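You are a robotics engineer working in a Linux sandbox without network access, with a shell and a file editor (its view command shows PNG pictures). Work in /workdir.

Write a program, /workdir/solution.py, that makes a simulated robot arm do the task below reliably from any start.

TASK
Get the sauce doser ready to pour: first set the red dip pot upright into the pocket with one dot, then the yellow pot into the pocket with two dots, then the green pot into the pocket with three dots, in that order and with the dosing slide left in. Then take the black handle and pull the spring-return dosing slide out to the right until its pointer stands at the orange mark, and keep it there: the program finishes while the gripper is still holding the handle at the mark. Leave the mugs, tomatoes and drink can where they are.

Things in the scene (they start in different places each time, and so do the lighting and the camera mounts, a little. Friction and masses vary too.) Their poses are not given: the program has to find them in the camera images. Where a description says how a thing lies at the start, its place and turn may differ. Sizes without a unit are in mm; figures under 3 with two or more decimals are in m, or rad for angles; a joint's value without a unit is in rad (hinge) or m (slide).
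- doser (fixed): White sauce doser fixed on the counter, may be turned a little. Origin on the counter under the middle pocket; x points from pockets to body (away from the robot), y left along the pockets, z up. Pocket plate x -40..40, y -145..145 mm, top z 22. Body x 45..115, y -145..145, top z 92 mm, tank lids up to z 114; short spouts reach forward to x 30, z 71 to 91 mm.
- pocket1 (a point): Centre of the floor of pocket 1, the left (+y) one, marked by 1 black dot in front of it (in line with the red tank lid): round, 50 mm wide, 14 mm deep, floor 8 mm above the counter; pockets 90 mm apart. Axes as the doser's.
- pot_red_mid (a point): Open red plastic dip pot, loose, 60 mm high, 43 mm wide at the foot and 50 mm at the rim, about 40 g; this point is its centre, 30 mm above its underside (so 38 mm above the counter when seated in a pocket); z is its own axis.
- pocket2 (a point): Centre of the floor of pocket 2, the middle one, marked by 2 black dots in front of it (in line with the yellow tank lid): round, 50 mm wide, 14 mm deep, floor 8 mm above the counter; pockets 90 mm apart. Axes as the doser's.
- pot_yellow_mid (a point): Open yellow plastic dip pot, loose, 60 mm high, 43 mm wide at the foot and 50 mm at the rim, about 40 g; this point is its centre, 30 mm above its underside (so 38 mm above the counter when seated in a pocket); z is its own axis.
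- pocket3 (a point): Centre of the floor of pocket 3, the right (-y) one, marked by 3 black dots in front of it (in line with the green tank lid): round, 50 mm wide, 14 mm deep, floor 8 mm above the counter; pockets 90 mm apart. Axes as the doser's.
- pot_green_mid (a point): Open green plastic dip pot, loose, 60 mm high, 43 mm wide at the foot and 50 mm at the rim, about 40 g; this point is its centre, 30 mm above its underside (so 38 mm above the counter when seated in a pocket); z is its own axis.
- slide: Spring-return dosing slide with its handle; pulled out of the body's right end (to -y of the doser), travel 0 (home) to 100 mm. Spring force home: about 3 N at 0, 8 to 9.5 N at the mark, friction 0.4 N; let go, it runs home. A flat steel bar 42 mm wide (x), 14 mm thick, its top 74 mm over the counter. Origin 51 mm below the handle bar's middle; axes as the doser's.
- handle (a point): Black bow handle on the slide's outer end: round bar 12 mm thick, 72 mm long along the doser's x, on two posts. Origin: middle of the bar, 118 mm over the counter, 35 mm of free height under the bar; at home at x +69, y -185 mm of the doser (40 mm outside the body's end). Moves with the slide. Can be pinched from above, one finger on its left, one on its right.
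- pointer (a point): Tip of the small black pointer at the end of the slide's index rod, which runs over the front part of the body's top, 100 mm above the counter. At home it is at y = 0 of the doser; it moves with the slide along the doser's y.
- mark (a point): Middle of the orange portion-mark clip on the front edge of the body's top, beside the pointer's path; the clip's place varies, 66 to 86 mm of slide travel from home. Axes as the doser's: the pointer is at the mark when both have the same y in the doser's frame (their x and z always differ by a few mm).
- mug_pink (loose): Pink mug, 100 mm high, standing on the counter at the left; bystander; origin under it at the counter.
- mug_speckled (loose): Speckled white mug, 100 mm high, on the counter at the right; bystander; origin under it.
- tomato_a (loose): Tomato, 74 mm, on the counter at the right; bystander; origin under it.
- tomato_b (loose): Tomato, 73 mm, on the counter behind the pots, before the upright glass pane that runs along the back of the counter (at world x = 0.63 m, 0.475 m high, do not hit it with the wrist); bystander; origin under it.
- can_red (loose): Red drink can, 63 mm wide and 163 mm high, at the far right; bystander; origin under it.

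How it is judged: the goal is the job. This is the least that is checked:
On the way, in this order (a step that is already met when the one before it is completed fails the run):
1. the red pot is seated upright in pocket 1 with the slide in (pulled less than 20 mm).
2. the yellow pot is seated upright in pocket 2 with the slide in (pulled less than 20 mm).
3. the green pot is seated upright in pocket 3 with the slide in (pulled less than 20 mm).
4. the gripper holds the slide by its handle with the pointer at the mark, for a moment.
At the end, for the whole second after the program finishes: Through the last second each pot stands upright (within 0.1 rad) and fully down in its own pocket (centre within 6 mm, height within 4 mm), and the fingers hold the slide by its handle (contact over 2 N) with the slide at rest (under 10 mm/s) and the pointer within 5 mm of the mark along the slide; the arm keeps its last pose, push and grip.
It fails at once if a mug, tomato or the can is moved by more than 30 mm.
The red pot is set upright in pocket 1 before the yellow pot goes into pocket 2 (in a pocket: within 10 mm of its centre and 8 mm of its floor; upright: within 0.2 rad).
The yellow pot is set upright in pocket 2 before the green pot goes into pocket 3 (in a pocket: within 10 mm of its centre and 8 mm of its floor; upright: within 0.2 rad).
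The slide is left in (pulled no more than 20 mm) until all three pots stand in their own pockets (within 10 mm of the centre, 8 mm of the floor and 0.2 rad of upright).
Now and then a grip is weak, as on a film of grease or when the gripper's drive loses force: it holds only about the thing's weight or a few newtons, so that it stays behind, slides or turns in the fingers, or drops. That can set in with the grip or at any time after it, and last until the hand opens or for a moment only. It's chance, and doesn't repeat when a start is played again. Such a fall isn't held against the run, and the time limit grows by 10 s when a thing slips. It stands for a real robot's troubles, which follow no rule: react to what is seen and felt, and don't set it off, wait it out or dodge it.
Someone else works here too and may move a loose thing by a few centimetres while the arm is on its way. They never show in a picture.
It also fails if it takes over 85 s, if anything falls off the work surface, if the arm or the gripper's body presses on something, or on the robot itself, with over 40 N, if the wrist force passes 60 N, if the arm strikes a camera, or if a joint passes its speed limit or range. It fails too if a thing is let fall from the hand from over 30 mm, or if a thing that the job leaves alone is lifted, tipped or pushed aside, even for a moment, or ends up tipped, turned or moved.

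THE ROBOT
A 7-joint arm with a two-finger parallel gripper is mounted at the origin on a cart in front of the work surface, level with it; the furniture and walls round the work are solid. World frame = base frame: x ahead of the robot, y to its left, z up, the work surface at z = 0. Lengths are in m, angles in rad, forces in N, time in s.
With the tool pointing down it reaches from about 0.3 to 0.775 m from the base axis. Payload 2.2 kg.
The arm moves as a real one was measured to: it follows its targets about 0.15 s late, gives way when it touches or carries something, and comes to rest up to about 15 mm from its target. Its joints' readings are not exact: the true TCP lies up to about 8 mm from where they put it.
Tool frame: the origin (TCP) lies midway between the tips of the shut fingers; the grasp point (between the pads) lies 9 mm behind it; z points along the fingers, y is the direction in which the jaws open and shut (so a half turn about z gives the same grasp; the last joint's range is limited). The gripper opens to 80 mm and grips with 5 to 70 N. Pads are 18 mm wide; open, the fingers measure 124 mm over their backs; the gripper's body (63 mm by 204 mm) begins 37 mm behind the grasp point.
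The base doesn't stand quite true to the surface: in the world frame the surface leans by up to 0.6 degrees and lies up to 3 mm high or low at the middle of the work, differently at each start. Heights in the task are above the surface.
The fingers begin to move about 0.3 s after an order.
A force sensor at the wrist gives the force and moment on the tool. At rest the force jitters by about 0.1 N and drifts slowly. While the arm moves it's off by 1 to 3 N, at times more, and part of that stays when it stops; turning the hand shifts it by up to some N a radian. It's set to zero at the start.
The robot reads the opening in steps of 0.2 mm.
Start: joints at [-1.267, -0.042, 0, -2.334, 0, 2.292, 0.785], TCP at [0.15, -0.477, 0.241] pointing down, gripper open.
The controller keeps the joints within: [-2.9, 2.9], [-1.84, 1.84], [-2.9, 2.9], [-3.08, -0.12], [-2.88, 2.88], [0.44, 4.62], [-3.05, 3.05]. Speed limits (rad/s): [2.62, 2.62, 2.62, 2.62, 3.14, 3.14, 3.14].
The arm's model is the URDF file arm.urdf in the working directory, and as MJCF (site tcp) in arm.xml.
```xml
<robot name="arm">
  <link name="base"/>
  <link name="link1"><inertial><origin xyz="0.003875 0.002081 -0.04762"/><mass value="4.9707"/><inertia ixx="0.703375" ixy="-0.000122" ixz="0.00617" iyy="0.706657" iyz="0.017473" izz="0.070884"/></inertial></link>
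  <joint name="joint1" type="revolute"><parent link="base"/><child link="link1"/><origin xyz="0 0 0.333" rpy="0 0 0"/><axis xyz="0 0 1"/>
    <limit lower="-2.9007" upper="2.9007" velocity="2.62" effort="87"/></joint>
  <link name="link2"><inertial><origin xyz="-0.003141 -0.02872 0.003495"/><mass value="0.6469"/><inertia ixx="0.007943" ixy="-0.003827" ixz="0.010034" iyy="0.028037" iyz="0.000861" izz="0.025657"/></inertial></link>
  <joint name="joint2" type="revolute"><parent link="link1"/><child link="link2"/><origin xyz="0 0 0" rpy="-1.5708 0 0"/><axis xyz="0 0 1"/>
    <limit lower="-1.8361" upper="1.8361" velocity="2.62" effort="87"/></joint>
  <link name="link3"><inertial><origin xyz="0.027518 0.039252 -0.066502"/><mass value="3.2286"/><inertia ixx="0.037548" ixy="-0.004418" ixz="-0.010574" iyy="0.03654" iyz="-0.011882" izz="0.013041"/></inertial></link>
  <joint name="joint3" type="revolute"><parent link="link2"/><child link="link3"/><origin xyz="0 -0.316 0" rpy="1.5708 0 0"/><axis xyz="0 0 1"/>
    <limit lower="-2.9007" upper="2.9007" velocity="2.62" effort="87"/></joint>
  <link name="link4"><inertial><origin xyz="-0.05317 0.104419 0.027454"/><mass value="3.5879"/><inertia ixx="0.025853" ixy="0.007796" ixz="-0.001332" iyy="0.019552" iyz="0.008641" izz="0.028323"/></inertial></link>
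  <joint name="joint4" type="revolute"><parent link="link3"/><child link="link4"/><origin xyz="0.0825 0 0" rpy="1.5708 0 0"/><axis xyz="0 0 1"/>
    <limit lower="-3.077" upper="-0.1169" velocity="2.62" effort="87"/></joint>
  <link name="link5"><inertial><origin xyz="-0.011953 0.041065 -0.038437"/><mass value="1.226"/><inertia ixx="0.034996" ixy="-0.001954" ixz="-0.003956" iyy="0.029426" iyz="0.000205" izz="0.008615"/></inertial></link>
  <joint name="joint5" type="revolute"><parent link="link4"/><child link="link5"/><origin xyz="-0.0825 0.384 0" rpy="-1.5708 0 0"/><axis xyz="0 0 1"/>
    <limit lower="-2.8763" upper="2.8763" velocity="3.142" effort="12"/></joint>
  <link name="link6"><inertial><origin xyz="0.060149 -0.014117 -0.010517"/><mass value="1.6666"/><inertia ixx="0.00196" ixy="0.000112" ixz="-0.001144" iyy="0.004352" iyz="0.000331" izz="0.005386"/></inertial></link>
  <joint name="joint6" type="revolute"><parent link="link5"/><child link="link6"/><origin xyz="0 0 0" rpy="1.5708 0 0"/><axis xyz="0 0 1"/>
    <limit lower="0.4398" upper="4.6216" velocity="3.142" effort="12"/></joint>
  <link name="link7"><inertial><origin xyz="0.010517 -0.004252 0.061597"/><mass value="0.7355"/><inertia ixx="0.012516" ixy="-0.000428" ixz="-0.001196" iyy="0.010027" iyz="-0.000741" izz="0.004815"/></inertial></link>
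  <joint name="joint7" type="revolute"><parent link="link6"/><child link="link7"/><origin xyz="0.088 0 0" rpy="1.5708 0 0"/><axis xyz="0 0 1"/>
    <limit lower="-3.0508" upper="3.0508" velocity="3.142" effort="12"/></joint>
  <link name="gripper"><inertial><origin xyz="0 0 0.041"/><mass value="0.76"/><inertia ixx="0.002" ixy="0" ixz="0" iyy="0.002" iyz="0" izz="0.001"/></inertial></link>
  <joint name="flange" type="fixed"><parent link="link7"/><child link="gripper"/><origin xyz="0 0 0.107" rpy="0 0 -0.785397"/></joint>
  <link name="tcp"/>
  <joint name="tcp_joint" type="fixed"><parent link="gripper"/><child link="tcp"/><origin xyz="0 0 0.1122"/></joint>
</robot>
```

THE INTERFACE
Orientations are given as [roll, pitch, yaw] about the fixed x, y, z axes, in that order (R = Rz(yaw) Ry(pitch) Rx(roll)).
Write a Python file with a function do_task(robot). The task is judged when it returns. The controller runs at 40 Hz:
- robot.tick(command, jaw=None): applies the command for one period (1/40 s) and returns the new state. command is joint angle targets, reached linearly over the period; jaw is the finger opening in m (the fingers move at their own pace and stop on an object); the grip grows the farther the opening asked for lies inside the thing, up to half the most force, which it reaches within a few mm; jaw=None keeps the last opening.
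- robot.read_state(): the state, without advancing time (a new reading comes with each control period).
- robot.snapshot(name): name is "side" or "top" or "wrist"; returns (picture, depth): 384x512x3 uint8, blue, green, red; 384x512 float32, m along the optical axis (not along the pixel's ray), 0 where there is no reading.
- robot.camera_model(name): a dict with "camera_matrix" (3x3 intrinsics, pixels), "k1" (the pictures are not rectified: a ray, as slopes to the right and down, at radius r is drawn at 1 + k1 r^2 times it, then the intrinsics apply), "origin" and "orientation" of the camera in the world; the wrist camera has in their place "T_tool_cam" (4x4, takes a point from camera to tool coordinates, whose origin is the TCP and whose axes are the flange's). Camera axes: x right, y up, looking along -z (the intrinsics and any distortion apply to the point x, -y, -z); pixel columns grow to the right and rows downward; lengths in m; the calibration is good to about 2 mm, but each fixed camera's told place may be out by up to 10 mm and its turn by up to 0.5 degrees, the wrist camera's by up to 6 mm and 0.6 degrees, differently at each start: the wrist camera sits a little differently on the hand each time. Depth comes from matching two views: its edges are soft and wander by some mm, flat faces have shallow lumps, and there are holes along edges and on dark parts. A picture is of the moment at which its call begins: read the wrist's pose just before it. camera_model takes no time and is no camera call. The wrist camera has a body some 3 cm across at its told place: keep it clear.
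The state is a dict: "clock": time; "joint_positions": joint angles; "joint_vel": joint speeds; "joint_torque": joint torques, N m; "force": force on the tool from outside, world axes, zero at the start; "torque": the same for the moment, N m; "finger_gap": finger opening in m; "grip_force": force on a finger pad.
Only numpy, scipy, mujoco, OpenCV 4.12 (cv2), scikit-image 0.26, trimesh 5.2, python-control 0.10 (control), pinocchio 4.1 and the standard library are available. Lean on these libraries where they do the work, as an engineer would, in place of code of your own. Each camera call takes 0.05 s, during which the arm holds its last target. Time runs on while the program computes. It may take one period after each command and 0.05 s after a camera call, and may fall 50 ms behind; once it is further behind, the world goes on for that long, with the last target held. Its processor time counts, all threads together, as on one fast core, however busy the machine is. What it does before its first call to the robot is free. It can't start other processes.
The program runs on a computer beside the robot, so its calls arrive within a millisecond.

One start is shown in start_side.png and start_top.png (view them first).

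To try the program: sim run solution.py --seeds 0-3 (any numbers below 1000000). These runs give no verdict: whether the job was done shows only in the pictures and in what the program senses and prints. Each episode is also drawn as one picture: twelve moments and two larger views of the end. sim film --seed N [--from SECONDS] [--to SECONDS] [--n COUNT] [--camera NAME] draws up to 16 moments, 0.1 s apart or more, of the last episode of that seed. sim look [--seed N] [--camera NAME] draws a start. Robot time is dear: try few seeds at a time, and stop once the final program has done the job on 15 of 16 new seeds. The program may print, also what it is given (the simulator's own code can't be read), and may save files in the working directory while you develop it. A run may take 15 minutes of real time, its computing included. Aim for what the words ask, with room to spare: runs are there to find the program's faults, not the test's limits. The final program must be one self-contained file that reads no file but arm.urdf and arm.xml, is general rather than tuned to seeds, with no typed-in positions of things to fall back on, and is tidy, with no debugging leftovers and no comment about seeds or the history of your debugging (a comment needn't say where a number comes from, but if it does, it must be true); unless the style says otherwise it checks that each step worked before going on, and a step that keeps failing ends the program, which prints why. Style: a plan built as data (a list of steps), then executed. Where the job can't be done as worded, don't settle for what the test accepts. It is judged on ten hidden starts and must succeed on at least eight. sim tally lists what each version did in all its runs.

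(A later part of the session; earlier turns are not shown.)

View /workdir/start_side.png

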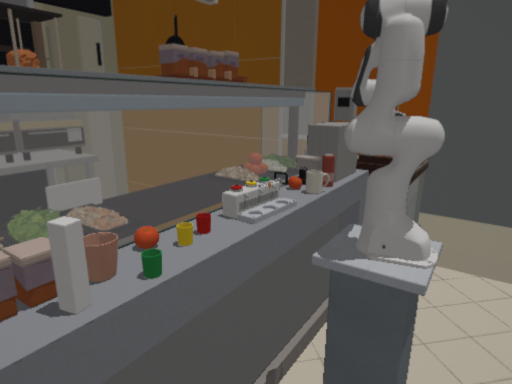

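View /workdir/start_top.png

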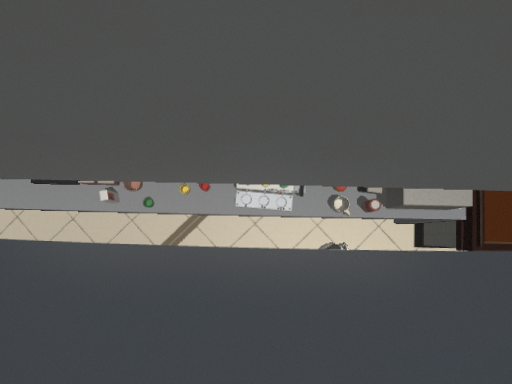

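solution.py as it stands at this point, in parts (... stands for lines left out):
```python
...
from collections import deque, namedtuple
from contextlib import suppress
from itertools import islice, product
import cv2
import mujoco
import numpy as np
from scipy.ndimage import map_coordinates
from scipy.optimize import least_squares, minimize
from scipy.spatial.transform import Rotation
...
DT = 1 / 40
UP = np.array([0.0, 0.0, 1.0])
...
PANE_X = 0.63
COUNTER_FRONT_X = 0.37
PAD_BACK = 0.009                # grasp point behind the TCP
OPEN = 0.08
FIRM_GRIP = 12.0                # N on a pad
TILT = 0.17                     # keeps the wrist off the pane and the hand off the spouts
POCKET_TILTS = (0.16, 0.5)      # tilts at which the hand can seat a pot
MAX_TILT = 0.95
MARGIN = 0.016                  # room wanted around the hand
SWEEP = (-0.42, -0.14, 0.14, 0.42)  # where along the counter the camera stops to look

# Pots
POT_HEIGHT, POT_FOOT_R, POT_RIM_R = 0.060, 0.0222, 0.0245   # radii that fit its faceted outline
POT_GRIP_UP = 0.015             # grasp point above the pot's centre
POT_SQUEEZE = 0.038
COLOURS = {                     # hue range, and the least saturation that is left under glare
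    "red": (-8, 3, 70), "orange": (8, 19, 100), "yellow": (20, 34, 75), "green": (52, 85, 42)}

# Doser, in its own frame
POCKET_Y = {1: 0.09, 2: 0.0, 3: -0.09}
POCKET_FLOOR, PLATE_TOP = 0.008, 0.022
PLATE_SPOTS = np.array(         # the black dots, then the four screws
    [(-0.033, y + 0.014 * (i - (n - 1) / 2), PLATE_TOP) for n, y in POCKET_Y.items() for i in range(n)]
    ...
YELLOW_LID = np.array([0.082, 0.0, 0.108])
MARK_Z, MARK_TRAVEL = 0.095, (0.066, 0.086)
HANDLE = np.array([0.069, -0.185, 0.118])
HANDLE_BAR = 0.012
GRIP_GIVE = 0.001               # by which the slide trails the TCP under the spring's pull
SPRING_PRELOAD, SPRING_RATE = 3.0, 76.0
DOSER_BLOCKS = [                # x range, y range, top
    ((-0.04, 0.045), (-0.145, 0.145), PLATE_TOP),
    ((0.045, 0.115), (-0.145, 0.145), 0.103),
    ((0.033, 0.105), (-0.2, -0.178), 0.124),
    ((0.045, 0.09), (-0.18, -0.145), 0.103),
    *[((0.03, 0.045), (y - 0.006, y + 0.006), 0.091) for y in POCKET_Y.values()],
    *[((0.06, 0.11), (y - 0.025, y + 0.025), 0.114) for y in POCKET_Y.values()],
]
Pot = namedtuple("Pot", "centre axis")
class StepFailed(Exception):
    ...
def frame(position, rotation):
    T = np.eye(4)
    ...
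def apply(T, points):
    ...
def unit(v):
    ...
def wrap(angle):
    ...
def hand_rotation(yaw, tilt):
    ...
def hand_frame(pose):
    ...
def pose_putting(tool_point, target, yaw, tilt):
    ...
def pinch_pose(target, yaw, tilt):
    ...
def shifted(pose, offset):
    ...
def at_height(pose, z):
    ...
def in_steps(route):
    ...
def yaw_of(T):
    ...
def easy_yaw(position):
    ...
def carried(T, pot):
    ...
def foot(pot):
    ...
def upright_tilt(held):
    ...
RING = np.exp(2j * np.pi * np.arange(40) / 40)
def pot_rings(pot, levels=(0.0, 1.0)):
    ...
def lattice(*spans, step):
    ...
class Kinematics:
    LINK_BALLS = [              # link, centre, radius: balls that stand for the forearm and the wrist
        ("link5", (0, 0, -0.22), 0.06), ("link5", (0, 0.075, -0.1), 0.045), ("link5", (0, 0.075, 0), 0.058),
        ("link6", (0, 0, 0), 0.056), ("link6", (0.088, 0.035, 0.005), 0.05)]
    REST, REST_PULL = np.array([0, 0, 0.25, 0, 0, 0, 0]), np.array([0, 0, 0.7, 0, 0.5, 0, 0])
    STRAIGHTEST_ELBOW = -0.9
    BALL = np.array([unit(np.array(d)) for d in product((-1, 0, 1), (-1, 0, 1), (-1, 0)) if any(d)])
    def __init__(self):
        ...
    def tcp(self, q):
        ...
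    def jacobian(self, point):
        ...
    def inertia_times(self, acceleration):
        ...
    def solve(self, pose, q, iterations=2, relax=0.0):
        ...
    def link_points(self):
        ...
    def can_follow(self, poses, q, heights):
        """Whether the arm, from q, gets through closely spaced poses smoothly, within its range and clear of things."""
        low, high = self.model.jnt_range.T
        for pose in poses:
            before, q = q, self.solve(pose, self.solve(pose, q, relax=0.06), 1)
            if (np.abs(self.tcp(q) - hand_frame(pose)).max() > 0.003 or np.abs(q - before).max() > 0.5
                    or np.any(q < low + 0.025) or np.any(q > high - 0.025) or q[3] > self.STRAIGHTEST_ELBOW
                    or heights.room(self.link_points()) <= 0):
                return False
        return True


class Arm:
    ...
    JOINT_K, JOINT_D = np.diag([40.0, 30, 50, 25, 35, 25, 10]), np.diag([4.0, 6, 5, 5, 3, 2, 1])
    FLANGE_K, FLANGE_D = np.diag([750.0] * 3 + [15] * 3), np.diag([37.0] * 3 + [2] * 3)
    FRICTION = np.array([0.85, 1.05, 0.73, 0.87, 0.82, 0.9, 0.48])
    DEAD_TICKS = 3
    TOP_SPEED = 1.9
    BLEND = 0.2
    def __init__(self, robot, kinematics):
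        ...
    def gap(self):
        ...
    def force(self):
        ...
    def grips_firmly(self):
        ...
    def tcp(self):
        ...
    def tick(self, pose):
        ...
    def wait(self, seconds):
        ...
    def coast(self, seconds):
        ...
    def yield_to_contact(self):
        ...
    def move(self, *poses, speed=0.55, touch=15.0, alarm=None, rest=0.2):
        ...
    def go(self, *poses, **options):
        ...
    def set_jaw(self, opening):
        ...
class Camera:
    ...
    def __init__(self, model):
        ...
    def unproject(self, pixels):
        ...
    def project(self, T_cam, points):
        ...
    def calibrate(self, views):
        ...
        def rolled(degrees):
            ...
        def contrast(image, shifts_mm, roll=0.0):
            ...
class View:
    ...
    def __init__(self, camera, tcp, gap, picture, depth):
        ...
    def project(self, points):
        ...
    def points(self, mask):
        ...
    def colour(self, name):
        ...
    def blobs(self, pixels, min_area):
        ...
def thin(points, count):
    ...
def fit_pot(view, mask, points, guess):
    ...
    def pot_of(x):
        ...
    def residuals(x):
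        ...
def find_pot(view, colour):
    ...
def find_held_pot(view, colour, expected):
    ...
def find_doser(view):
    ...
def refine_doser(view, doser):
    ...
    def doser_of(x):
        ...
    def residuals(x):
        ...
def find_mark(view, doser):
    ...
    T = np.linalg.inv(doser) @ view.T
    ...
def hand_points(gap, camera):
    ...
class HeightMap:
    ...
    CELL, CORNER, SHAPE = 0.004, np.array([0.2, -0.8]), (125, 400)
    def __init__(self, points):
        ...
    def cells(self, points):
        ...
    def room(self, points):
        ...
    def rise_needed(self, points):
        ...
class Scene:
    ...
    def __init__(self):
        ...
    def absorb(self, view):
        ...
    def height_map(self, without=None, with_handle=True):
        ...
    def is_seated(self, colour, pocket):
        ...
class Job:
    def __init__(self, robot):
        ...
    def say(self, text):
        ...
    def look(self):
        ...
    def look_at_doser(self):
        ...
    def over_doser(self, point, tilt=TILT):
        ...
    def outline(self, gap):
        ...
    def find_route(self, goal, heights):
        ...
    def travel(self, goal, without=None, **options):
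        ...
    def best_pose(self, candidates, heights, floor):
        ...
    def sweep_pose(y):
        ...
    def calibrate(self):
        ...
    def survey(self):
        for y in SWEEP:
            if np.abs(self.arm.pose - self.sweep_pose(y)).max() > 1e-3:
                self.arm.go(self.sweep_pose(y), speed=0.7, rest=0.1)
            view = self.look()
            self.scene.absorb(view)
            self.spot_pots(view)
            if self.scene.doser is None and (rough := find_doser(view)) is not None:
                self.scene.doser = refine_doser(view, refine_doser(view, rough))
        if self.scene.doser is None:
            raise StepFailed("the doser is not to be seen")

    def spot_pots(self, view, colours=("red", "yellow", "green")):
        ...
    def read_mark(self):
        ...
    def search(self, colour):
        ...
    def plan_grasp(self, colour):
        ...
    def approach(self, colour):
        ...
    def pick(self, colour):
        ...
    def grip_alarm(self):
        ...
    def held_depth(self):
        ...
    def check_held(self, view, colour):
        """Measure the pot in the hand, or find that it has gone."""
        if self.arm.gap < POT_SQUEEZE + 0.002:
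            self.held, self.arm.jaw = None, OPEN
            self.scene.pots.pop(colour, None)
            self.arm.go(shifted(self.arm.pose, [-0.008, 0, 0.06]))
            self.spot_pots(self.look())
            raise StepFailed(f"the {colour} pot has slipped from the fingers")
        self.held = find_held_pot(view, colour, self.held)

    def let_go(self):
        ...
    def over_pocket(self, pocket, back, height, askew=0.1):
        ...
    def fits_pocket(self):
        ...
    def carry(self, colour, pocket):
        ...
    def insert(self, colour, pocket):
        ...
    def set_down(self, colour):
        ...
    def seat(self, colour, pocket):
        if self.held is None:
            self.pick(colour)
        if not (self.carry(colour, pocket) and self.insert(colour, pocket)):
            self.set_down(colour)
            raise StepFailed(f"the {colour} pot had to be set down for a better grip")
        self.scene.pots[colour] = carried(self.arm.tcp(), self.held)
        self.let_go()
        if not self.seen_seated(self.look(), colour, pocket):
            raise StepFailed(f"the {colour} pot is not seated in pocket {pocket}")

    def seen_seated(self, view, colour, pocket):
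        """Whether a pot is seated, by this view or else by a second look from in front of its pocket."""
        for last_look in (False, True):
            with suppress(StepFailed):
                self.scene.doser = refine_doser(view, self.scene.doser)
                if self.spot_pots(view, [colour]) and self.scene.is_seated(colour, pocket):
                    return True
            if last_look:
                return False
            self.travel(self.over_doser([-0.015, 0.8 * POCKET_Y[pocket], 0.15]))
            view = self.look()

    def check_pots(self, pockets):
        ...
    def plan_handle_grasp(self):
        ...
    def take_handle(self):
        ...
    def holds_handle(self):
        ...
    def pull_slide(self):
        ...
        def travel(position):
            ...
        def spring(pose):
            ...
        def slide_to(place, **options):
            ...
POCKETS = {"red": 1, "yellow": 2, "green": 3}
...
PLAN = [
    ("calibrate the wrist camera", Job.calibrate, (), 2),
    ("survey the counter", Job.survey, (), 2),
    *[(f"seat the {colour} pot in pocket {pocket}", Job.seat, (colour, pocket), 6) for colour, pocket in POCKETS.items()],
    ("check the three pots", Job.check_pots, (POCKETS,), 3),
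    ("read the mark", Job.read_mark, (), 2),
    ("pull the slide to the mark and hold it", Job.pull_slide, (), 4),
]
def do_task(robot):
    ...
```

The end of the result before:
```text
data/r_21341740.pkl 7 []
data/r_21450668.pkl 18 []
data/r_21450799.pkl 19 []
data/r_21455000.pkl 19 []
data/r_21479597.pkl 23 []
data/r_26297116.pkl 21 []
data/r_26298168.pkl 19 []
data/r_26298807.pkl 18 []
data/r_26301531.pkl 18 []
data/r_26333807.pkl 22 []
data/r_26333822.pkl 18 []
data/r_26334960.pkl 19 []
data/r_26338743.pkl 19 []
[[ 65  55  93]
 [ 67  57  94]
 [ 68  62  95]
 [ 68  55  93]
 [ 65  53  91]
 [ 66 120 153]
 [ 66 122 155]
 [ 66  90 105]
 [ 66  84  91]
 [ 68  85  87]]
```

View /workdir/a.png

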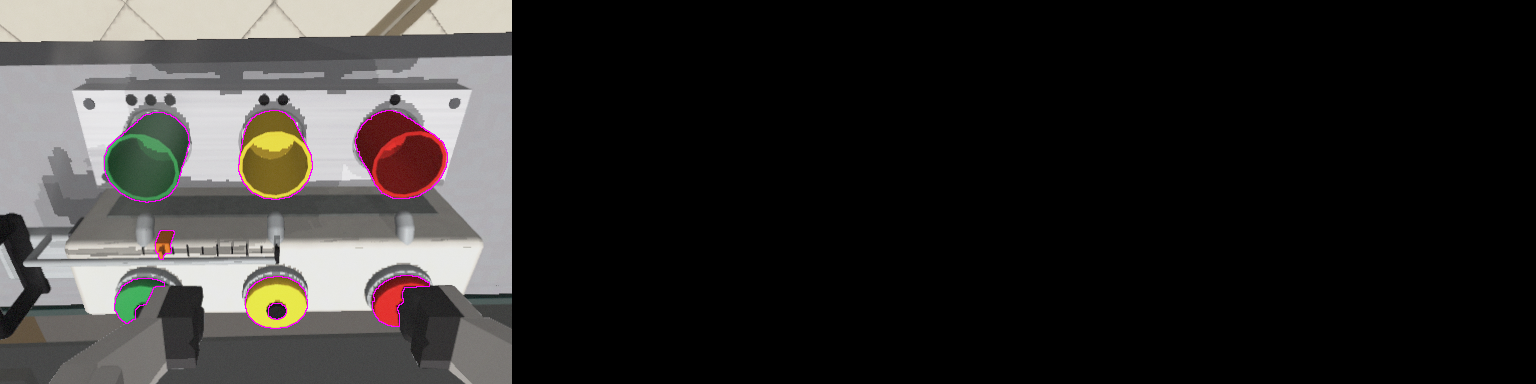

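```bash
cd /workdir; python3 - <<'E'
s=open('solution.py').read()
def sub(a,b):
    global s
    assert a in s,a
    s=s.replace(a,b)
sub('(8, 19, 100)','(8, 19, 85)')
sub('''                self.scene.doser = refine_doser(view, refine_doser(view, rough))''','''                with suppress(StepFailed):
                    self.scene.doser = refine_doser(view, refine_doser(view, rough))''')
sub('''        if self.held is None:
            self.pick(colour)
''','''        if self.held is None:
            fell_in = colour in self.scene.pots and self.scene.is_seated(colour, pocket)
            if fell_in and self.seen_seated(self.look(), colour, pocket):
                return
            self.pick(colour)
''')
sub('''        if self.arm.gap < POT_SQUEEZE''','''        if self.arm.gap < POT_SQUEEZE''')
open('solution.py','w').write(s)
E
awk 'length>120{print FILENAME": "FNR": "length}' solution.py; wc -l solution.py; sed -n '/^class Job/,$p' solution.py
```

```text
solution.py: 197: 121
solution.py: 817: 124
solution.py: 821: 121
solution.py: 1105: 122
1125 solution.py
class Job:
    def __init__(self, robot):
        self.kin = Kinematics()
        self.camera = Camera(robot.camera_model("wrist"))
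        self.robot, self.arm, self.scene = robot, Arm(robot, self.kin), Scene()
        self.held = None            # the pot in the hand, in the tool frame
        self.mark_travel = None

    def say(self, text):
        print(f"[{self.arm.state['clock']:5.1f} s] {text}")

    def look(self):
        self.arm.state = self.robot.read_state()
        return View(self.camera, self.arm.tcp(), self.arm.gap, *self.robot.snapshot("wrist"))

    def look_at_doser(self):
        view = self.look()
        self.scene.doser = refine_doser(view, self.scene.doser)
        return view

    def over_doser(self, point, tilt=TILT):
        """A pose to look from, square to the doser as far as the last joint allows."""
        position = apply(self.scene.doser, point)
        return np.r_[position, min(yaw_of(self.scene.doser), easy_yaw(position)), tilt]

    # ---- getting about

    def outline(self, gap):
        """The hand and what it holds, as points of the tool frame."""
        points = hand_points(gap, self.camera)
        return np.vstack([points, pot_rings(self.held, (0, 0.5, 1))[::2]]) if self.held else points

    def find_route(self, goal, heights):
        """Poses that lead up as far as needed, across, and down to the goal; None if the arm can follow none.

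        The way across is straight, or round a corner, or away from the pane with the hand upright while it turns.
        """
        start = self.arm.pose
        outline = self.outline(self.arm.gap if self.held else max(self.arm.gap, self.arm.jaw))
        corner = np.r_[min(start[0], goal[0]), max(start, goal, key=lambda p: p[0])[1:3], (start[3:] + goal[3:]) / 2]
        upright = [np.r_[min(pose[0], PANE_X - 0.15), pose[1:4], 0] for pose in (start, goal)]
        routes = []
        for vias, detour, least in (([], 0, 0), ([corner], 0.02, 0), (upright, 0.2, 0), (upright, 0.2, 0.22)):
            flat = [at_height(pose, 0) for pose in (start, *vias, goal)]
            swept = np.vstack([apply(hand_frame(pose), outline) for pose in in_steps(flat)])
            z = max(heights.rise_needed(swept), 0.02 - swept[:, 2].min(), min(start[2], goal[2]), least)
            if swept[:, 0].max() < PANE_X - 0.002:
                poses = [at_height(start, max(z, start[2])), *[at_height(pose, z) for pose in vias],
                         at_height(goal, max(z, goal[2])), goal]
                routes.append((z + detour, poses))
        for _, poses in sorted(routes, key=lambda route: route[0]):
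            if self.kin.can_follow(in_steps([start, *poses]), self.arm.q, heights):
                return [b for a, b in zip([start, *poses], poses) if np.abs(b - a).max() > 1e-4] or [goal]
        return None

    def travel(self, goal, without=None, **options):
        route = self.find_route(goal, self.scene.height_map(without))
        if route is None:
            raise StepFailed("there is no way for the arm to get there")
        return self.arm.go(*route, **options)

    def best_pose(self, candidates, heights, floor):
        """Of (cost, pose, opening) entries, the (pose, opening) that is best by cost and room, and can be reached."""
        outlines = {gap: hand_points(gap, self.camera) for gap in {entry[2] for entry in candidates}}
        ranked = []
        for cost, pose, gap in candidates:
            points = apply(hand_frame(pose), outlines[gap])
            room = heights.room(points)
            if room >= 0 and points[:, 2].min() > floor + 0.004:
                ranked.append((cost - 400 * room, pose, gap))
        for _, pose, gap in sorted(ranked, key=lambda entry: entry[0])[:60]:
            if self.find_route(pose, heights):
                return pose, gap
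        raise StepFailed("there is no room for the hand")

    @staticmethod
    def sweep_pose(y):
        x = PANE_X - 0.21
        return np.array([x, y, 0.3, min(0, easy_yaw([x, y])), TILT])

    # ---- steps that look

    def calibrate(self):
        views = [self.look()]
        self.arm.go(self.sweep_pose(SWEEP[0]))
        shift = self.camera.calibrate(views + [self.look()])
        self.say(f"camera mount corrected by {shift[:3].round(1)} mm")

    def survey(self):
        for y in SWEEP:
            if np.abs(self.arm.pose - self.sweep_pose(y)).max() > 1e-3:
                self.arm.go(self.sweep_pose(y), speed=0.7, rest=0.1)
            view = self.look()
            self.scene.absorb(view)
            self.spot_pots(view)
            if self.scene.doser is None and (rough := find_doser(view)) is not None:
                with suppress(StepFailed):
                    self.scene.doser = refine_doser(view, refine_doser(view, rough))
        if self.scene.doser is None:
            raise StepFailed("the doser is not to be seen")

    def spot_pots(self, view, colours=("red", "yellow", "green")):
        """Note the pots that are wholly inside a view; returns their colours."""
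        found = []
        for colour in colours:
            pot = find_pot(view, colour)
            if pot and np.all(np.abs(view.project(pot_rings(pot)) - [256, 184]) < [254, 182]):
                self.scene.pots[colour] = pot
                found.append(colour)
        return found

    def read_mark(self):
        """With the camera in line with the clip, an error in its height does not shift it sideways."""
        eye = self.over_doser([-0.08, -np.mean(MARK_TRAVEL), 0.265])
        self.travel(pose_putting(self.camera.mount[:3, 3], eye[:3], eye[3], TILT))
        view = self.look_at_doser()
        self.mark_travel = find_mark(view, self.scene.doser)
        self.say(f"the mark is at {1000 * self.mark_travel:.1f} mm of travel")

    def search(self, colour):
        """Look along the counter for a pot that is not where it was thought to be."""
        self.scene.pots.pop(colour, None)
        here = self.arm.pose[1]
        for y in [here] + sorted(SWEEP, key=lambda y: abs(y - here)):
            self.travel(self.sweep_pose(y))
            view = self.look()
            self.scene.absorb(view)
            if colour in self.spot_pots(view):
                return
        raise StepFailed(f"the {colour} pot is not to be seen")

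    # ---- pots

    def plan_grasp(self, colour):
        """(pose, opening) to take a pot. A fallen one is taken aslant, so that the hand can turn it up."""
        pot = self.scene.pots[colour]
        yaws = np.arange(-14, 11) * 0.13
        if pot.axis[2] > 0.7:
            along, turns = POT_GRIP_UP, [(4 * (tilt - TILT), yaw, tilt) for yaw in yaws for tilt in (TILT, 0.35)]
        elif pot.axis[2] < -0.7:
            along, turns = -0.012, [(0, yaw, tilt) for yaw in yaws for tilt in (0.7, -0.7)]
        else:
            rim_way = np.arctan2(pot.axis[1], pot.axis[0])
            along = 0.011
            turns = [(3 * abs(lean - 0.65) + 6 * (lean < 0.25), wrap(rim_way + (side > 0) * np.pi + 1.8) - 1.8, side * lean)
                     for side in (1, -1) for lean in (0.65, 0.5, 0.3, 0, -0.25)]
        point = pot.centre + along * pot.axis
        return self.best_pose(
            [(cost + abs(yaw) + 0.5 * abs(yaw - self.arm.pose[3]) + 60 * (OPEN - gap), pinch_pose(point, yaw, tilt), gap)
             for cost, yaw, tilt in turns for gap in (OPEN, 0.068, 0.058)],
            self.scene.height_map(without=colour), pot_rings(pot)[:, 2].min())

    def approach(self, colour):
        """Hover over the pot until it is seen where it was expected; returns the grasp pose."""
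        if colour not in self.scene.pots:
            self.search(colour)
        for _ in range(4):
            grasp, self.arm.jaw = self.plan_grasp(colour)
            expected = self.scene.pots[colour]
            self.travel(shifted(grasp, 0.085 * UP))
            view = self.look()
            self.scene.absorb(view)
            self.spot_pots(view, [other for other in self.scene.pots if other != colour])
            pot = find_pot(view, colour)
            if pot is None:
                self.search(colour)
                continue
            self.scene.pots[colour] = pot
            grasp, self.arm.jaw = self.plan_grasp(colour)
            if np.linalg.norm(pot.centre - expected.centre) < 0.05 and np.abs(grasp - self.arm.pose)[3:].max() < 0.5:
                return grasp
        raise StepFailed(f"the {colour} pot does not keep still")

    def pick(self, colour):
        arm = self.arm
        grasp = self.approach(colour)
        for _ in range(3):
            expected = self.scene.pots[colour]
            self.travel(shifted(grasp, 0.042 * UP), without=colour)
            view = self.look()
            pot = find_pot(view, colour)
            if pot is None:
                raise StepFailed(f"lost sight of the {colour} pot")
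            self.scene.pots[colour] = pot
            if np.linalg.norm(pot.centre - expected.centre) < 0.006:
                grasp = shifted(grasp, pot.centre - expected.centre)
                break
            self.scene.absorb(view)
            arm.go(shifted(arm.pose, 0.015 * UP), rest=0)
            grasp, arm.jaw = self.plan_grasp(colour)
        else:
            raise StepFailed(f"the {colour} pot does not keep still")
        if arm.move(grasp, speed=0.13, touch=5.0, rest=0.05) == "touched":
            arm.move(shifted(arm.pose, 0.04 * UP))
            raise StepFailed(f"the fingers met something on the way down to the {colour} pot")
        arm.set_jaw(POT_SQUEEZE)
        if arm.grips_firmly:
            self.held = carried(np.linalg.inv(arm.tcp()), pot)
            self.held.centre[1] = 0
            arm.go(shifted(grasp, 0.018 * UP), alarm=self.grip_alarm(), rest=0.1)
            self.check_held(self.look(), colour)
            if arm.grips_firmly and self.held_depth() < POT_HEIGHT - 0.004:
                return
            lifted = apply(arm.tcp(), self.held.centre)[2] - pot.centre[2]
            arm.move(shifted(arm.pose, -max(lifted, 0) * UP), speed=0.08, touch=4.0)
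        self.let_go()
        raise StepFailed(f"the grip on the {colour} pot is poor")

    def grip_alarm(self):
        """A test that comes true once the grip has changed from what it is now."""
        gap, force = self.arm.gap, self.arm.state["grip_force"]
        return lambda: abs(self.arm.gap - gap) > 0.0015 or self.arm.state["grip_force"] < 0.4 * force

    def held_depth(self):
        """How far up the pot's axis, from its foot, the pads are."""
        return (np.array([0, 0, -PAD_BACK]) - foot(self.held)) @ self.held.axis

    def check_held(self, view, colour):
        """Measure the pot in the hand, or find that it has gone."""
        if self.arm.gap < POT_SQUEEZE + 0.002:
            self.held, self.arm.jaw = None, OPEN
            self.scene.pots.pop(colour, None)
            self.arm.go(shifted(self.arm.pose, [-0.008, 0, 0.06]))
            self.spot_pots(self.look())
            raise StepFailed(f"the {colour} pot has slipped from the fingers")
        self.held = find_held_pot(view, colour, self.held)

    def let_go(self):
        self.arm.set_jaw(0.064)
        self.held = None
        self.arm.go(shifted(self.arm.pose, [-0.008, 0, 0.075]), rest=0.15)

    def over_pocket(self, pocket, back, height, askew=0.1):
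        """The pose that holds the pot upright, its foot at a height and a little in front of the pocket.

        Where the last joint is short of range, the hand may be turned askew to the doser.
        """
        target = apply(self.scene.doser, [-back, POCKET_Y[pocket], height])
        tilt = np.clip(upright_tilt(self.held), *POCKET_TILTS)
        square = yaw_of(self.scene.doser)
        return pose_putting(foot(self.held), target, np.clip(easy_yaw(target), square - askew, square), tilt)

    def fits_pocket(self):
        """Whether the pot, as it is held, can be stood in a pocket without the hand meeting the doser."""
        return (POCKET_TILTS[0] - 0.13 < upright_tilt(self.held) < POCKET_TILTS[1] + 0.05
                and self.held_depth() > 0.025)

    def carry(self, colour, pocket):
        """Bring the pot to just above the plate. False if it no longer sits well enough in the hand."""
        arm = self.arm
        for _ in range(4):
            goal = self.over_pocket(pocket, 0.014, PLATE_TOP + 0.032, askew=0.2)
            far = np.linalg.norm((goal - arm.pose)[:2]) > 0.15
            if not self.fits_pocket() or (far and not arm.grips_firmly):
                return False
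            if self.travel(goal, without=colour, speed=0.33, alarm=self.grip_alarm()) == "done":
                return True
            self.say(f"the grip on the {colour} pot has changed")
            self.check_held(self.look(), colour)
        return False

    def insert(self, colour, pocket):
        """Line the pot up, seeing it and the plate in one picture, and lower it until it stands."""
        arm = self.arm
        for _ in range(7):
            view = self.look()
            self.check_held(view, colour)
            try:
                self.scene.doser = refine_doser(view, self.scene.doser)
            except StepFailed as failure:
                self.say(f"{failure}; looking from higher up")
                arm.go(shifted(arm.pose, [-0.003, -0.1 * POCKET_Y[pocket], 0.025]))
                continue
            if not self.fits_pocket():
                return False
            above = self.over_pocket(pocket, 0, PLATE_TOP + 0.007)
            local = carried(np.linalg.inv(self.scene.doser) @ view.tcp, self.held)
            miss = foot(local) - [0, POCKET_Y[pocket], PLATE_TOP + 0.007]
            if np.hypot(*miss[:2]) > 0.002 or abs(miss[2]) > 0.005 or abs(above[4] - arm.pose[4]) > 0.04:
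                arm.move(above, speed=0.1, touch=6.0)
                continue
            outcome = arm.move(self.over_pocket(pocket, 0, POCKET_FLOOR - 0.0015), speed=0.05, touch=5.0)
            height = apply(np.linalg.inv(self.scene.doser) @ arm.tcp(), foot(self.held))[2]
            if outcome == "done" or height < (POCKET_FLOOR + PLATE_TOP) / 2:
                return True
            self.say(f"the {colour} pot caught {1000 * (height - POCKET_FLOOR):.0f} mm above the pocket's floor")
            arm.move(above, speed=0.1)
        return False

    def set_down(self, colour):
        """Put the held pot on a free spot nearby, to be taken afresh.

        It is stood up, or so nearly that it rocks onto its foot. If the hand cannot tilt that far,
        it is laid down with its rim away from the pane, from where the next grasp can turn it up.
        """
        arm, heights = self.arm, self.scene.height_map(without=colour)
        needed = upright_tilt(self.held)
        standing = abs(needed) < MAX_TILT + 0.4
        tilt = np.clip(needed if standing else needed - np.sign(needed) * np.pi / 2, -MAX_TILT, MAX_TILT)
        here, floor = apply(arm.tcp(), self.held.centre), self.scene.doser[2, 3]
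        z = floor + ((self.held.centre - pot_rings(self.held)) @ hand_rotation(0, tilt)[2]).max()
        patch = lattice((-0.03, 0.03), (-0.03, 0.03), (0.015 - z, 0.015 - z), step=0.01)
        spots = [spot for spot in lattice((COUNTER_FRONT_X + 0.08, PANE_X - 0.1), (-0.5, 0.5), (z, z), step=0.028)
                 if heights.room(spot + patch) > 0.006]
        candidates = []
        for spot in sorted(spots, key=lambda spot: np.linalg.norm(spot - here))[:24]:
            for yaw in np.r_[arm.pose[3], np.arange(-9, 3) * np.pi / 6]:
                rim_to_pane = (hand_rotation(yaw, tilt) @ self.held.axis)[0]
                cost = 10 * np.linalg.norm(spot - here) + 0.5 * abs(yaw - arm.pose[3])
                if standing or (-0.9 < rim_to_pane < 0.1 and np.linalg.norm(spot - here) > 0.06):
                    candidates.append((cost, pose_putting(self.held.centre, spot, yaw, tilt), 0.064))
        goal, _ = self.best_pose(candidates, heights, floor)
        self.travel(shifted(goal, 0.022 * UP), without=colour, speed=0.33)
        self.check_held(self.look(), colour)
        arm.move(shifted(goal, -0.008 * UP), speed=0.05, touch=3.0)
        pot = carried(arm.tcp(), self.held)
        self.scene.pots[colour] = Pot(pot.centre, UP) if standing else pot
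        self.let_go()

    def seat(self, colour, pocket):
        if self.held is None:
            fell_in = colour in self.scene.pots and self.scene.is_seated(colour, pocket)
            if fell_in and self.seen_seated(self.look(), colour, pocket):
                return
            self.pick(colour)
        if not (self.carry(colour, pocket) and self.insert(colour, pocket)):
            self.set_down(colour)
            raise StepFailed(f"the {colour} pot had to be set down for a better grip")
        self.scene.pots[colour] = carried(self.arm.tcp(), self.held)
        self.let_go()
        if not self.seen_seated(self.look(), colour, pocket):
            raise StepFailed(f"the {colour} pot is not seated in pocket {pocket}")

    def seen_seated(self, view, colour, pocket):
        """Whether a pot is seated, by this view or else by a second look from in front of its pocket."""
        for last_look in (False, True):
            with suppress(StepFailed):
                self.scene.doser = refine_doser(view, self.scene.doser)
                if self.spot_pots(view, [colour]) and self.scene.is_seated(colour, pocket):
                    return True
            if last_look:
                return False
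            self.travel(self.over_doser([-0.015, 0.8 * POCKET_Y[pocket], 0.15]))
            view = self.look()

    def check_pots(self, pockets):
        self.travel(self.over_doser([-0.01, 0, 0.2]))
        view = self.look()
        for colour, pocket in pockets.items():
            if not self.seen_seated(view, colour, pocket):
                self.seat(colour, pocket)
                raise StepFailed(f"the {colour} pot had left its pocket")

    # ---- slide

    def plan_handle_grasp(self):
        """Where along the bar, and at what tilt, the hand has the most room at the end of the pull."""
        doser = self.scene.doser
        stroke = -self.mark_travel * doser[:3, 1]
        pulled, _ = self.best_pose(
            [(50 * abs(along) + 5 * abs(tilt - 0.1),
              pinch_pose(apply(doser, HANDLE + [along, 0, 0.001]) + stroke, yaw_of(doser), tilt), HANDLE_BAR)
             for along in (0, -0.008, 0.008, -0.016, 0.016) for tilt in (0.1, 0.0, 0.2)],
            self.scene.height_map(with_handle=False), doser[2, 3])
        return shifted(pulled, -stroke)

    def take_handle(self):
        """Pinch the bar and press it lightly against its stop; returns the TCP's place at zero travel."""
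        arm = self.arm
        arm.jaw = 0.044
        self.travel(self.over_doser(HANDLE + [-0.05, 0.015, 0.05], 0.1))
        self.scene.absorb(self.look_at_doser())
        grasp, left = self.plan_handle_grasp(), self.scene.doser[:3, 1]
        grasp = shifted(grasp, 0.002 * left)
        arm.go(shifted(grasp, 0.03 * UP), rest=0)
        if arm.move(grasp, speed=0.12, touch=6.0) == "touched":
            self.let_go()
            raise StepFailed("the fingers met something on the way down to the handle")
        free = arm.force
        arm.set_jaw(0.0)
        if not self.holds_handle():
            self.let_go()
            raise StepFailed("no firm grip on the handle")
        for _ in range(10):
            if (arm.force - free) @ left < -1.0:
                return arm.tcp()[:3, 3], free
            arm.move(shifted(arm.pose, 0.001 * left), rest=0.1)
        self.let_go()
        raise StepFailed("the slide's stop cannot be felt")

    def holds_handle(self):
        return abs(self.arm.gap - HANDLE_BAR) < 0.003 and self.arm.grips_firmly

    def pull_slide(self):
        arm = self.arm
        home, free = self.take_handle()
        right, goal = -self.scene.doser[:3, 1], self.mark_travel + GRIP_GIVE

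        def travel(position):
            return (position[:3] - home) @ right

        def spring(pose):
            return right * (SPRING_PRELOAD * np.clip(travel(pose) / 0.002, 0, 1) + SPRING_RATE * max(travel(pose), 0))

        def slide_to(place, **options):
            return arm.move(shifted(arm.pose, (place - travel(arm.pose)) * right), speed=0.09, touch=25.0, **options)

        arm.yield_to_contact()
        arm.load = spring
        for _ in range(5):
            if slide_to(goal, alarm=lambda: not self.holds_handle(), rest=0.4) != "done":
                break
            arm.coast(0.6)
            miss, pull = travel(arm.tcp()[:3, 3]) - goal, (free - arm.force) @ right
            if not self.holds_handle() or pull < SPRING_PRELOAD:
                break
            if abs(miss) < 0.001:
                self.say(f"holding the slide {1000 * miss:+.1f} mm from the mark against {pull:.1f} N")
                return
            arm.yield_to_contact()
        slide_to(0.0)
        arm.load = None
        self.let_go()
        raise StepFailed("the slide could not be held at the mark")


POCKETS = {"red": 1, "yellow": 2, "green": 3}

# (what the step does, the method that does and checks it, its arguments, tries allowed)
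PLAN = [
    ("calibrate the wrist camera", Job.calibrate, (), 2),
    ("survey the counter", Job.survey, (), 2),
    *[(f"seat the {colour} pot in pocket {pocket}", Job.seat, (colour, pocket), 6) for colour, pocket in POCKETS.items()],
    ("check the three pots", Job.check_pots, (POCKETS,), 3),
    ("read the mark", Job.read_mark, (), 2),
    ("pull the slide to the mark and hold it", Job.pull_slide, (), 4),
]


def do_task(robot):
    job = Job(robot)
    for title, step, arguments, tries in PLAN:
        for _ in range(tries):
            try:
                step(job, *arguments)
            except StepFailed as failure:
                job.say(f"{title}: {failure}")
            else:
                job.say(f"{title}: done")
                break
        else:
            job.say(f"giving up: could not {title} in {tries} tries")
            return
```

```bash
cd /workdir; python3 - <<'E'
s=open('solution.py').read()
def sub(a,b):
    global s
    assert a in s,a
    s=s.replace(a,b)
sub('"""Whether the arm, from q, gets through closely spaced poses smoothly, within its range and clear of things."""','"""Whether the arm, from q, passes closely spaced poses smoothly, in range and clear of things."""')
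sub('''            rim_way = np.arctan2(pot.axis[1], pot.axis[0])
            along = 0.011
            turns = [(3 * abs(lean - 0.65) + 6 * (lean < 0.25), wrap(rim_way + (side > 0) * np.pi + 1.8) - 1.8, side * lean)
                     for side in (1, -1) for lean in (0.65, 0.5, 0.3, 0, -0.25)]''','''            along, rim_way = 0.011, np.arctan2(pot.axis[1], pot.axis[0])
            turns = [(3 * abs(lean - 0.65) + 6 * (lean < 0.25), wrap(yaw - MIDDLE_YAW) + MIDDLE_YAW, side * lean)
                     for side, yaw in ((1, rim_way + np.pi), (-1, rim_way)) for lean in (0.65, 0.5, 0.3, 0, -0.25)]''')
sub("MAX_TILT = 0.95\n","MAX_TILT = 0.95\nMIDDLE_YAW = -1.8               # about the middle of the last joint's range\n")
sub("self.arm.pose[3]) + 60 * (OPEN - gap), pinch_pose(point, yaw, tilt), gap)\n","self.arm.pose[3]) + 60 * (OPEN - gap),\n              pinch_pose(point, yaw, tilt), gap)\n")
sub("(colour, pocket), 6) for colour","(colour, pocket), 6)\n      for colour")
sub("speed=0.05, touch=3.0","speed=0.05, touch=4.0")
sub('''def spot_pots(self, view, colours=("red", "yellow", "green")):''','''def spot_pots(self, view, colours=tuple(POCKETS)):''')
sub('POCKETS = {"red": 1, "yellow": 2, "green": 3}\n\n','')
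sub('# Pots\n','# Pots\nPOCKETS = {"red": 1, "yellow": 2, "green": 3}     # in the order of seating\n')
open('solution.py','w').write(s)
E
grep -c "^def \|^class " solution.py; grep "^def \|^class " solution.py | sort | uniq -d; wc -l solution.py; timeout 3000 sim run solution.py --seeds 100-107 | grep -v -e ": done" -e drawn -e "camera mount" -e printed
```

```text
35
1126 solution.py
seed 100: ran (46.34 s, 0.12 s of it while the program computed)
  peaks (forces smoothed over 0.04 s; joint_speed as a share of its limit): {'wrist_N': 10.28, 'joint_speed': 0.57}
    [ 39.2 s] the mark is at 73.6 mm of travel
    [ 45.0 s] holding the slide +0.2 mm from the mark against 9.2 N
seed 101: ran (47.18 s, 0.16 s of it while the program computed)
  peaks (forces smoothed over 0.04 s; joint_speed as a share of its limit): {'wrist_N': 9.39, 'joint_speed': 0.59}
    [ 40.6 s] the mark is at 67.0 mm of travel
    [ 45.9 s] holding the slide +0.4 mm from the mark against 8.9 N
seed 102: ran (48.01 s, 0.11 s of it while the program computed)
  peaks (forces smoothed over 0.04 s; joint_speed as a share of its limit): {'wrist_N': 10.29, 'joint_speed': 0.55}; upsets: ['pot_red was moved 26 mm at 8.1 s']
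    [ 41.2 s] the mark is at 77.0 mm of travel
    [ 46.7 s] holding the slide +0.3 mm from the mark against 9.0 N
seed 103: ran (30.09 s, 0.14 s of it while the program computed)
  peaks (forces smoothed over 0.04 s; joint_speed as a share of its limit): {'wrist_N': 7.14, 'joint_speed': 0.58}; upsets: ['pot_red was moved 18 mm at 8.1 s']
    [ 28.6 s] seat the green pot in pocket 3: there is no room for the hand
    [ 28.6 s] seat the green pot in pocket 3: there is no room for the hand
    [ 28.6 s] seat the green pot in pocket 3: there is no room for the hand
    [ 28.6 s] seat the green pot in pocket 3: there is no room for the hand
    [ 28.6 s] seat the green pot in pocket 3: there is no room for the hand
    [ 28.6 s] seat the green pot in pocket 3: there is no room for the hand
    [ 28.6 s] giving up: could not seat the green pot in pocket 3 in 6 tries
seed 104: ran (48.06 s, 0.06 s of it while the program computed)
  peaks (forces smoothed over 0.04 s; joint_speed as a share of its limit): {'wrist_N': 9.45, 'joint_speed': 0.59}
    [ 41.3 s] the mark is at 71.5 mm of travel
    [ 46.8 s] holding the slide +0.3 mm from the mark against 9.1 N
seed 105: ran (48.75 s, 1.88 s of it while the program computed)
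  peaks (forces smoothed over 0.04 s; joint_speed as a share of its limit): {'wrist_N': 2.43, 'joint_speed': 0.66}; upsets: ['pot_red was moved 29 mm at 8.5 s']
    [ 14.2 s] seat the red pot in pocket 1: the red pot does not keep still
    [ 20.7 s] seat the red pot in pocket 1: the red pot does not keep still
    [ 27.3 s] seat the red pot in pocket 1: the red pot does not keep still
    [ 33.9 s] seat the red pot in pocket 1: the red pot does not keep still
    [ 40.6 s] seat the red pot in pocket 1: the red pot does not keep still
    [ 47.3 s] seat the red pot in pocket 1: the red pot does not keep still
    [ 47.3 s] giving up: could not seat the red pot in pocket 1 in 6 tries
seed 106: ran (47.81 s, 0.33 s of it while the program computed)
  peaks (forces smoothed over 0.04 s; joint_speed as a share of its limit): {'wrist_N': 10.51, 'joint_speed': 0.59}
    [ 40.9 s] the mark is at 82.5 mm of travel
    [ 46.5 s] holding the slide +0.3 mm from the mark against 9.9 N
seed 107: ran (22.56 s, 0.08 s of it while the program computed)
  peaks (forces smoothed over 0.04 s; joint_speed as a share of its limit): {'wrist_N': 8.15, 'joint_speed': 0.55}
    [ 13.8 s] seat the red pot in pocket 1: the grip on the red pot is poor
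    [ 21.1 s] seat the yellow pot in pocket 2: there is no room for the hand
    [ 21.1 s] seat the yellow pot in pocket 2: there is no room for the hand
    [ 21.1 s] seat the yellow pot in pocket 2: there is no room for the hand
    [ 21.1 s] seat the yellow pot in pocket 2: there is no room for the hand
    [ 21.1 s] seat the yellow pot in pocket 2: there is no room for the hand
    [ 21.1 s] seat the yellow pot in pocket 2: there is no room for the hand
    [ 21.1 s] giving up: could not seat the yellow pot in pocket 2 in 6 tries
8 run
```

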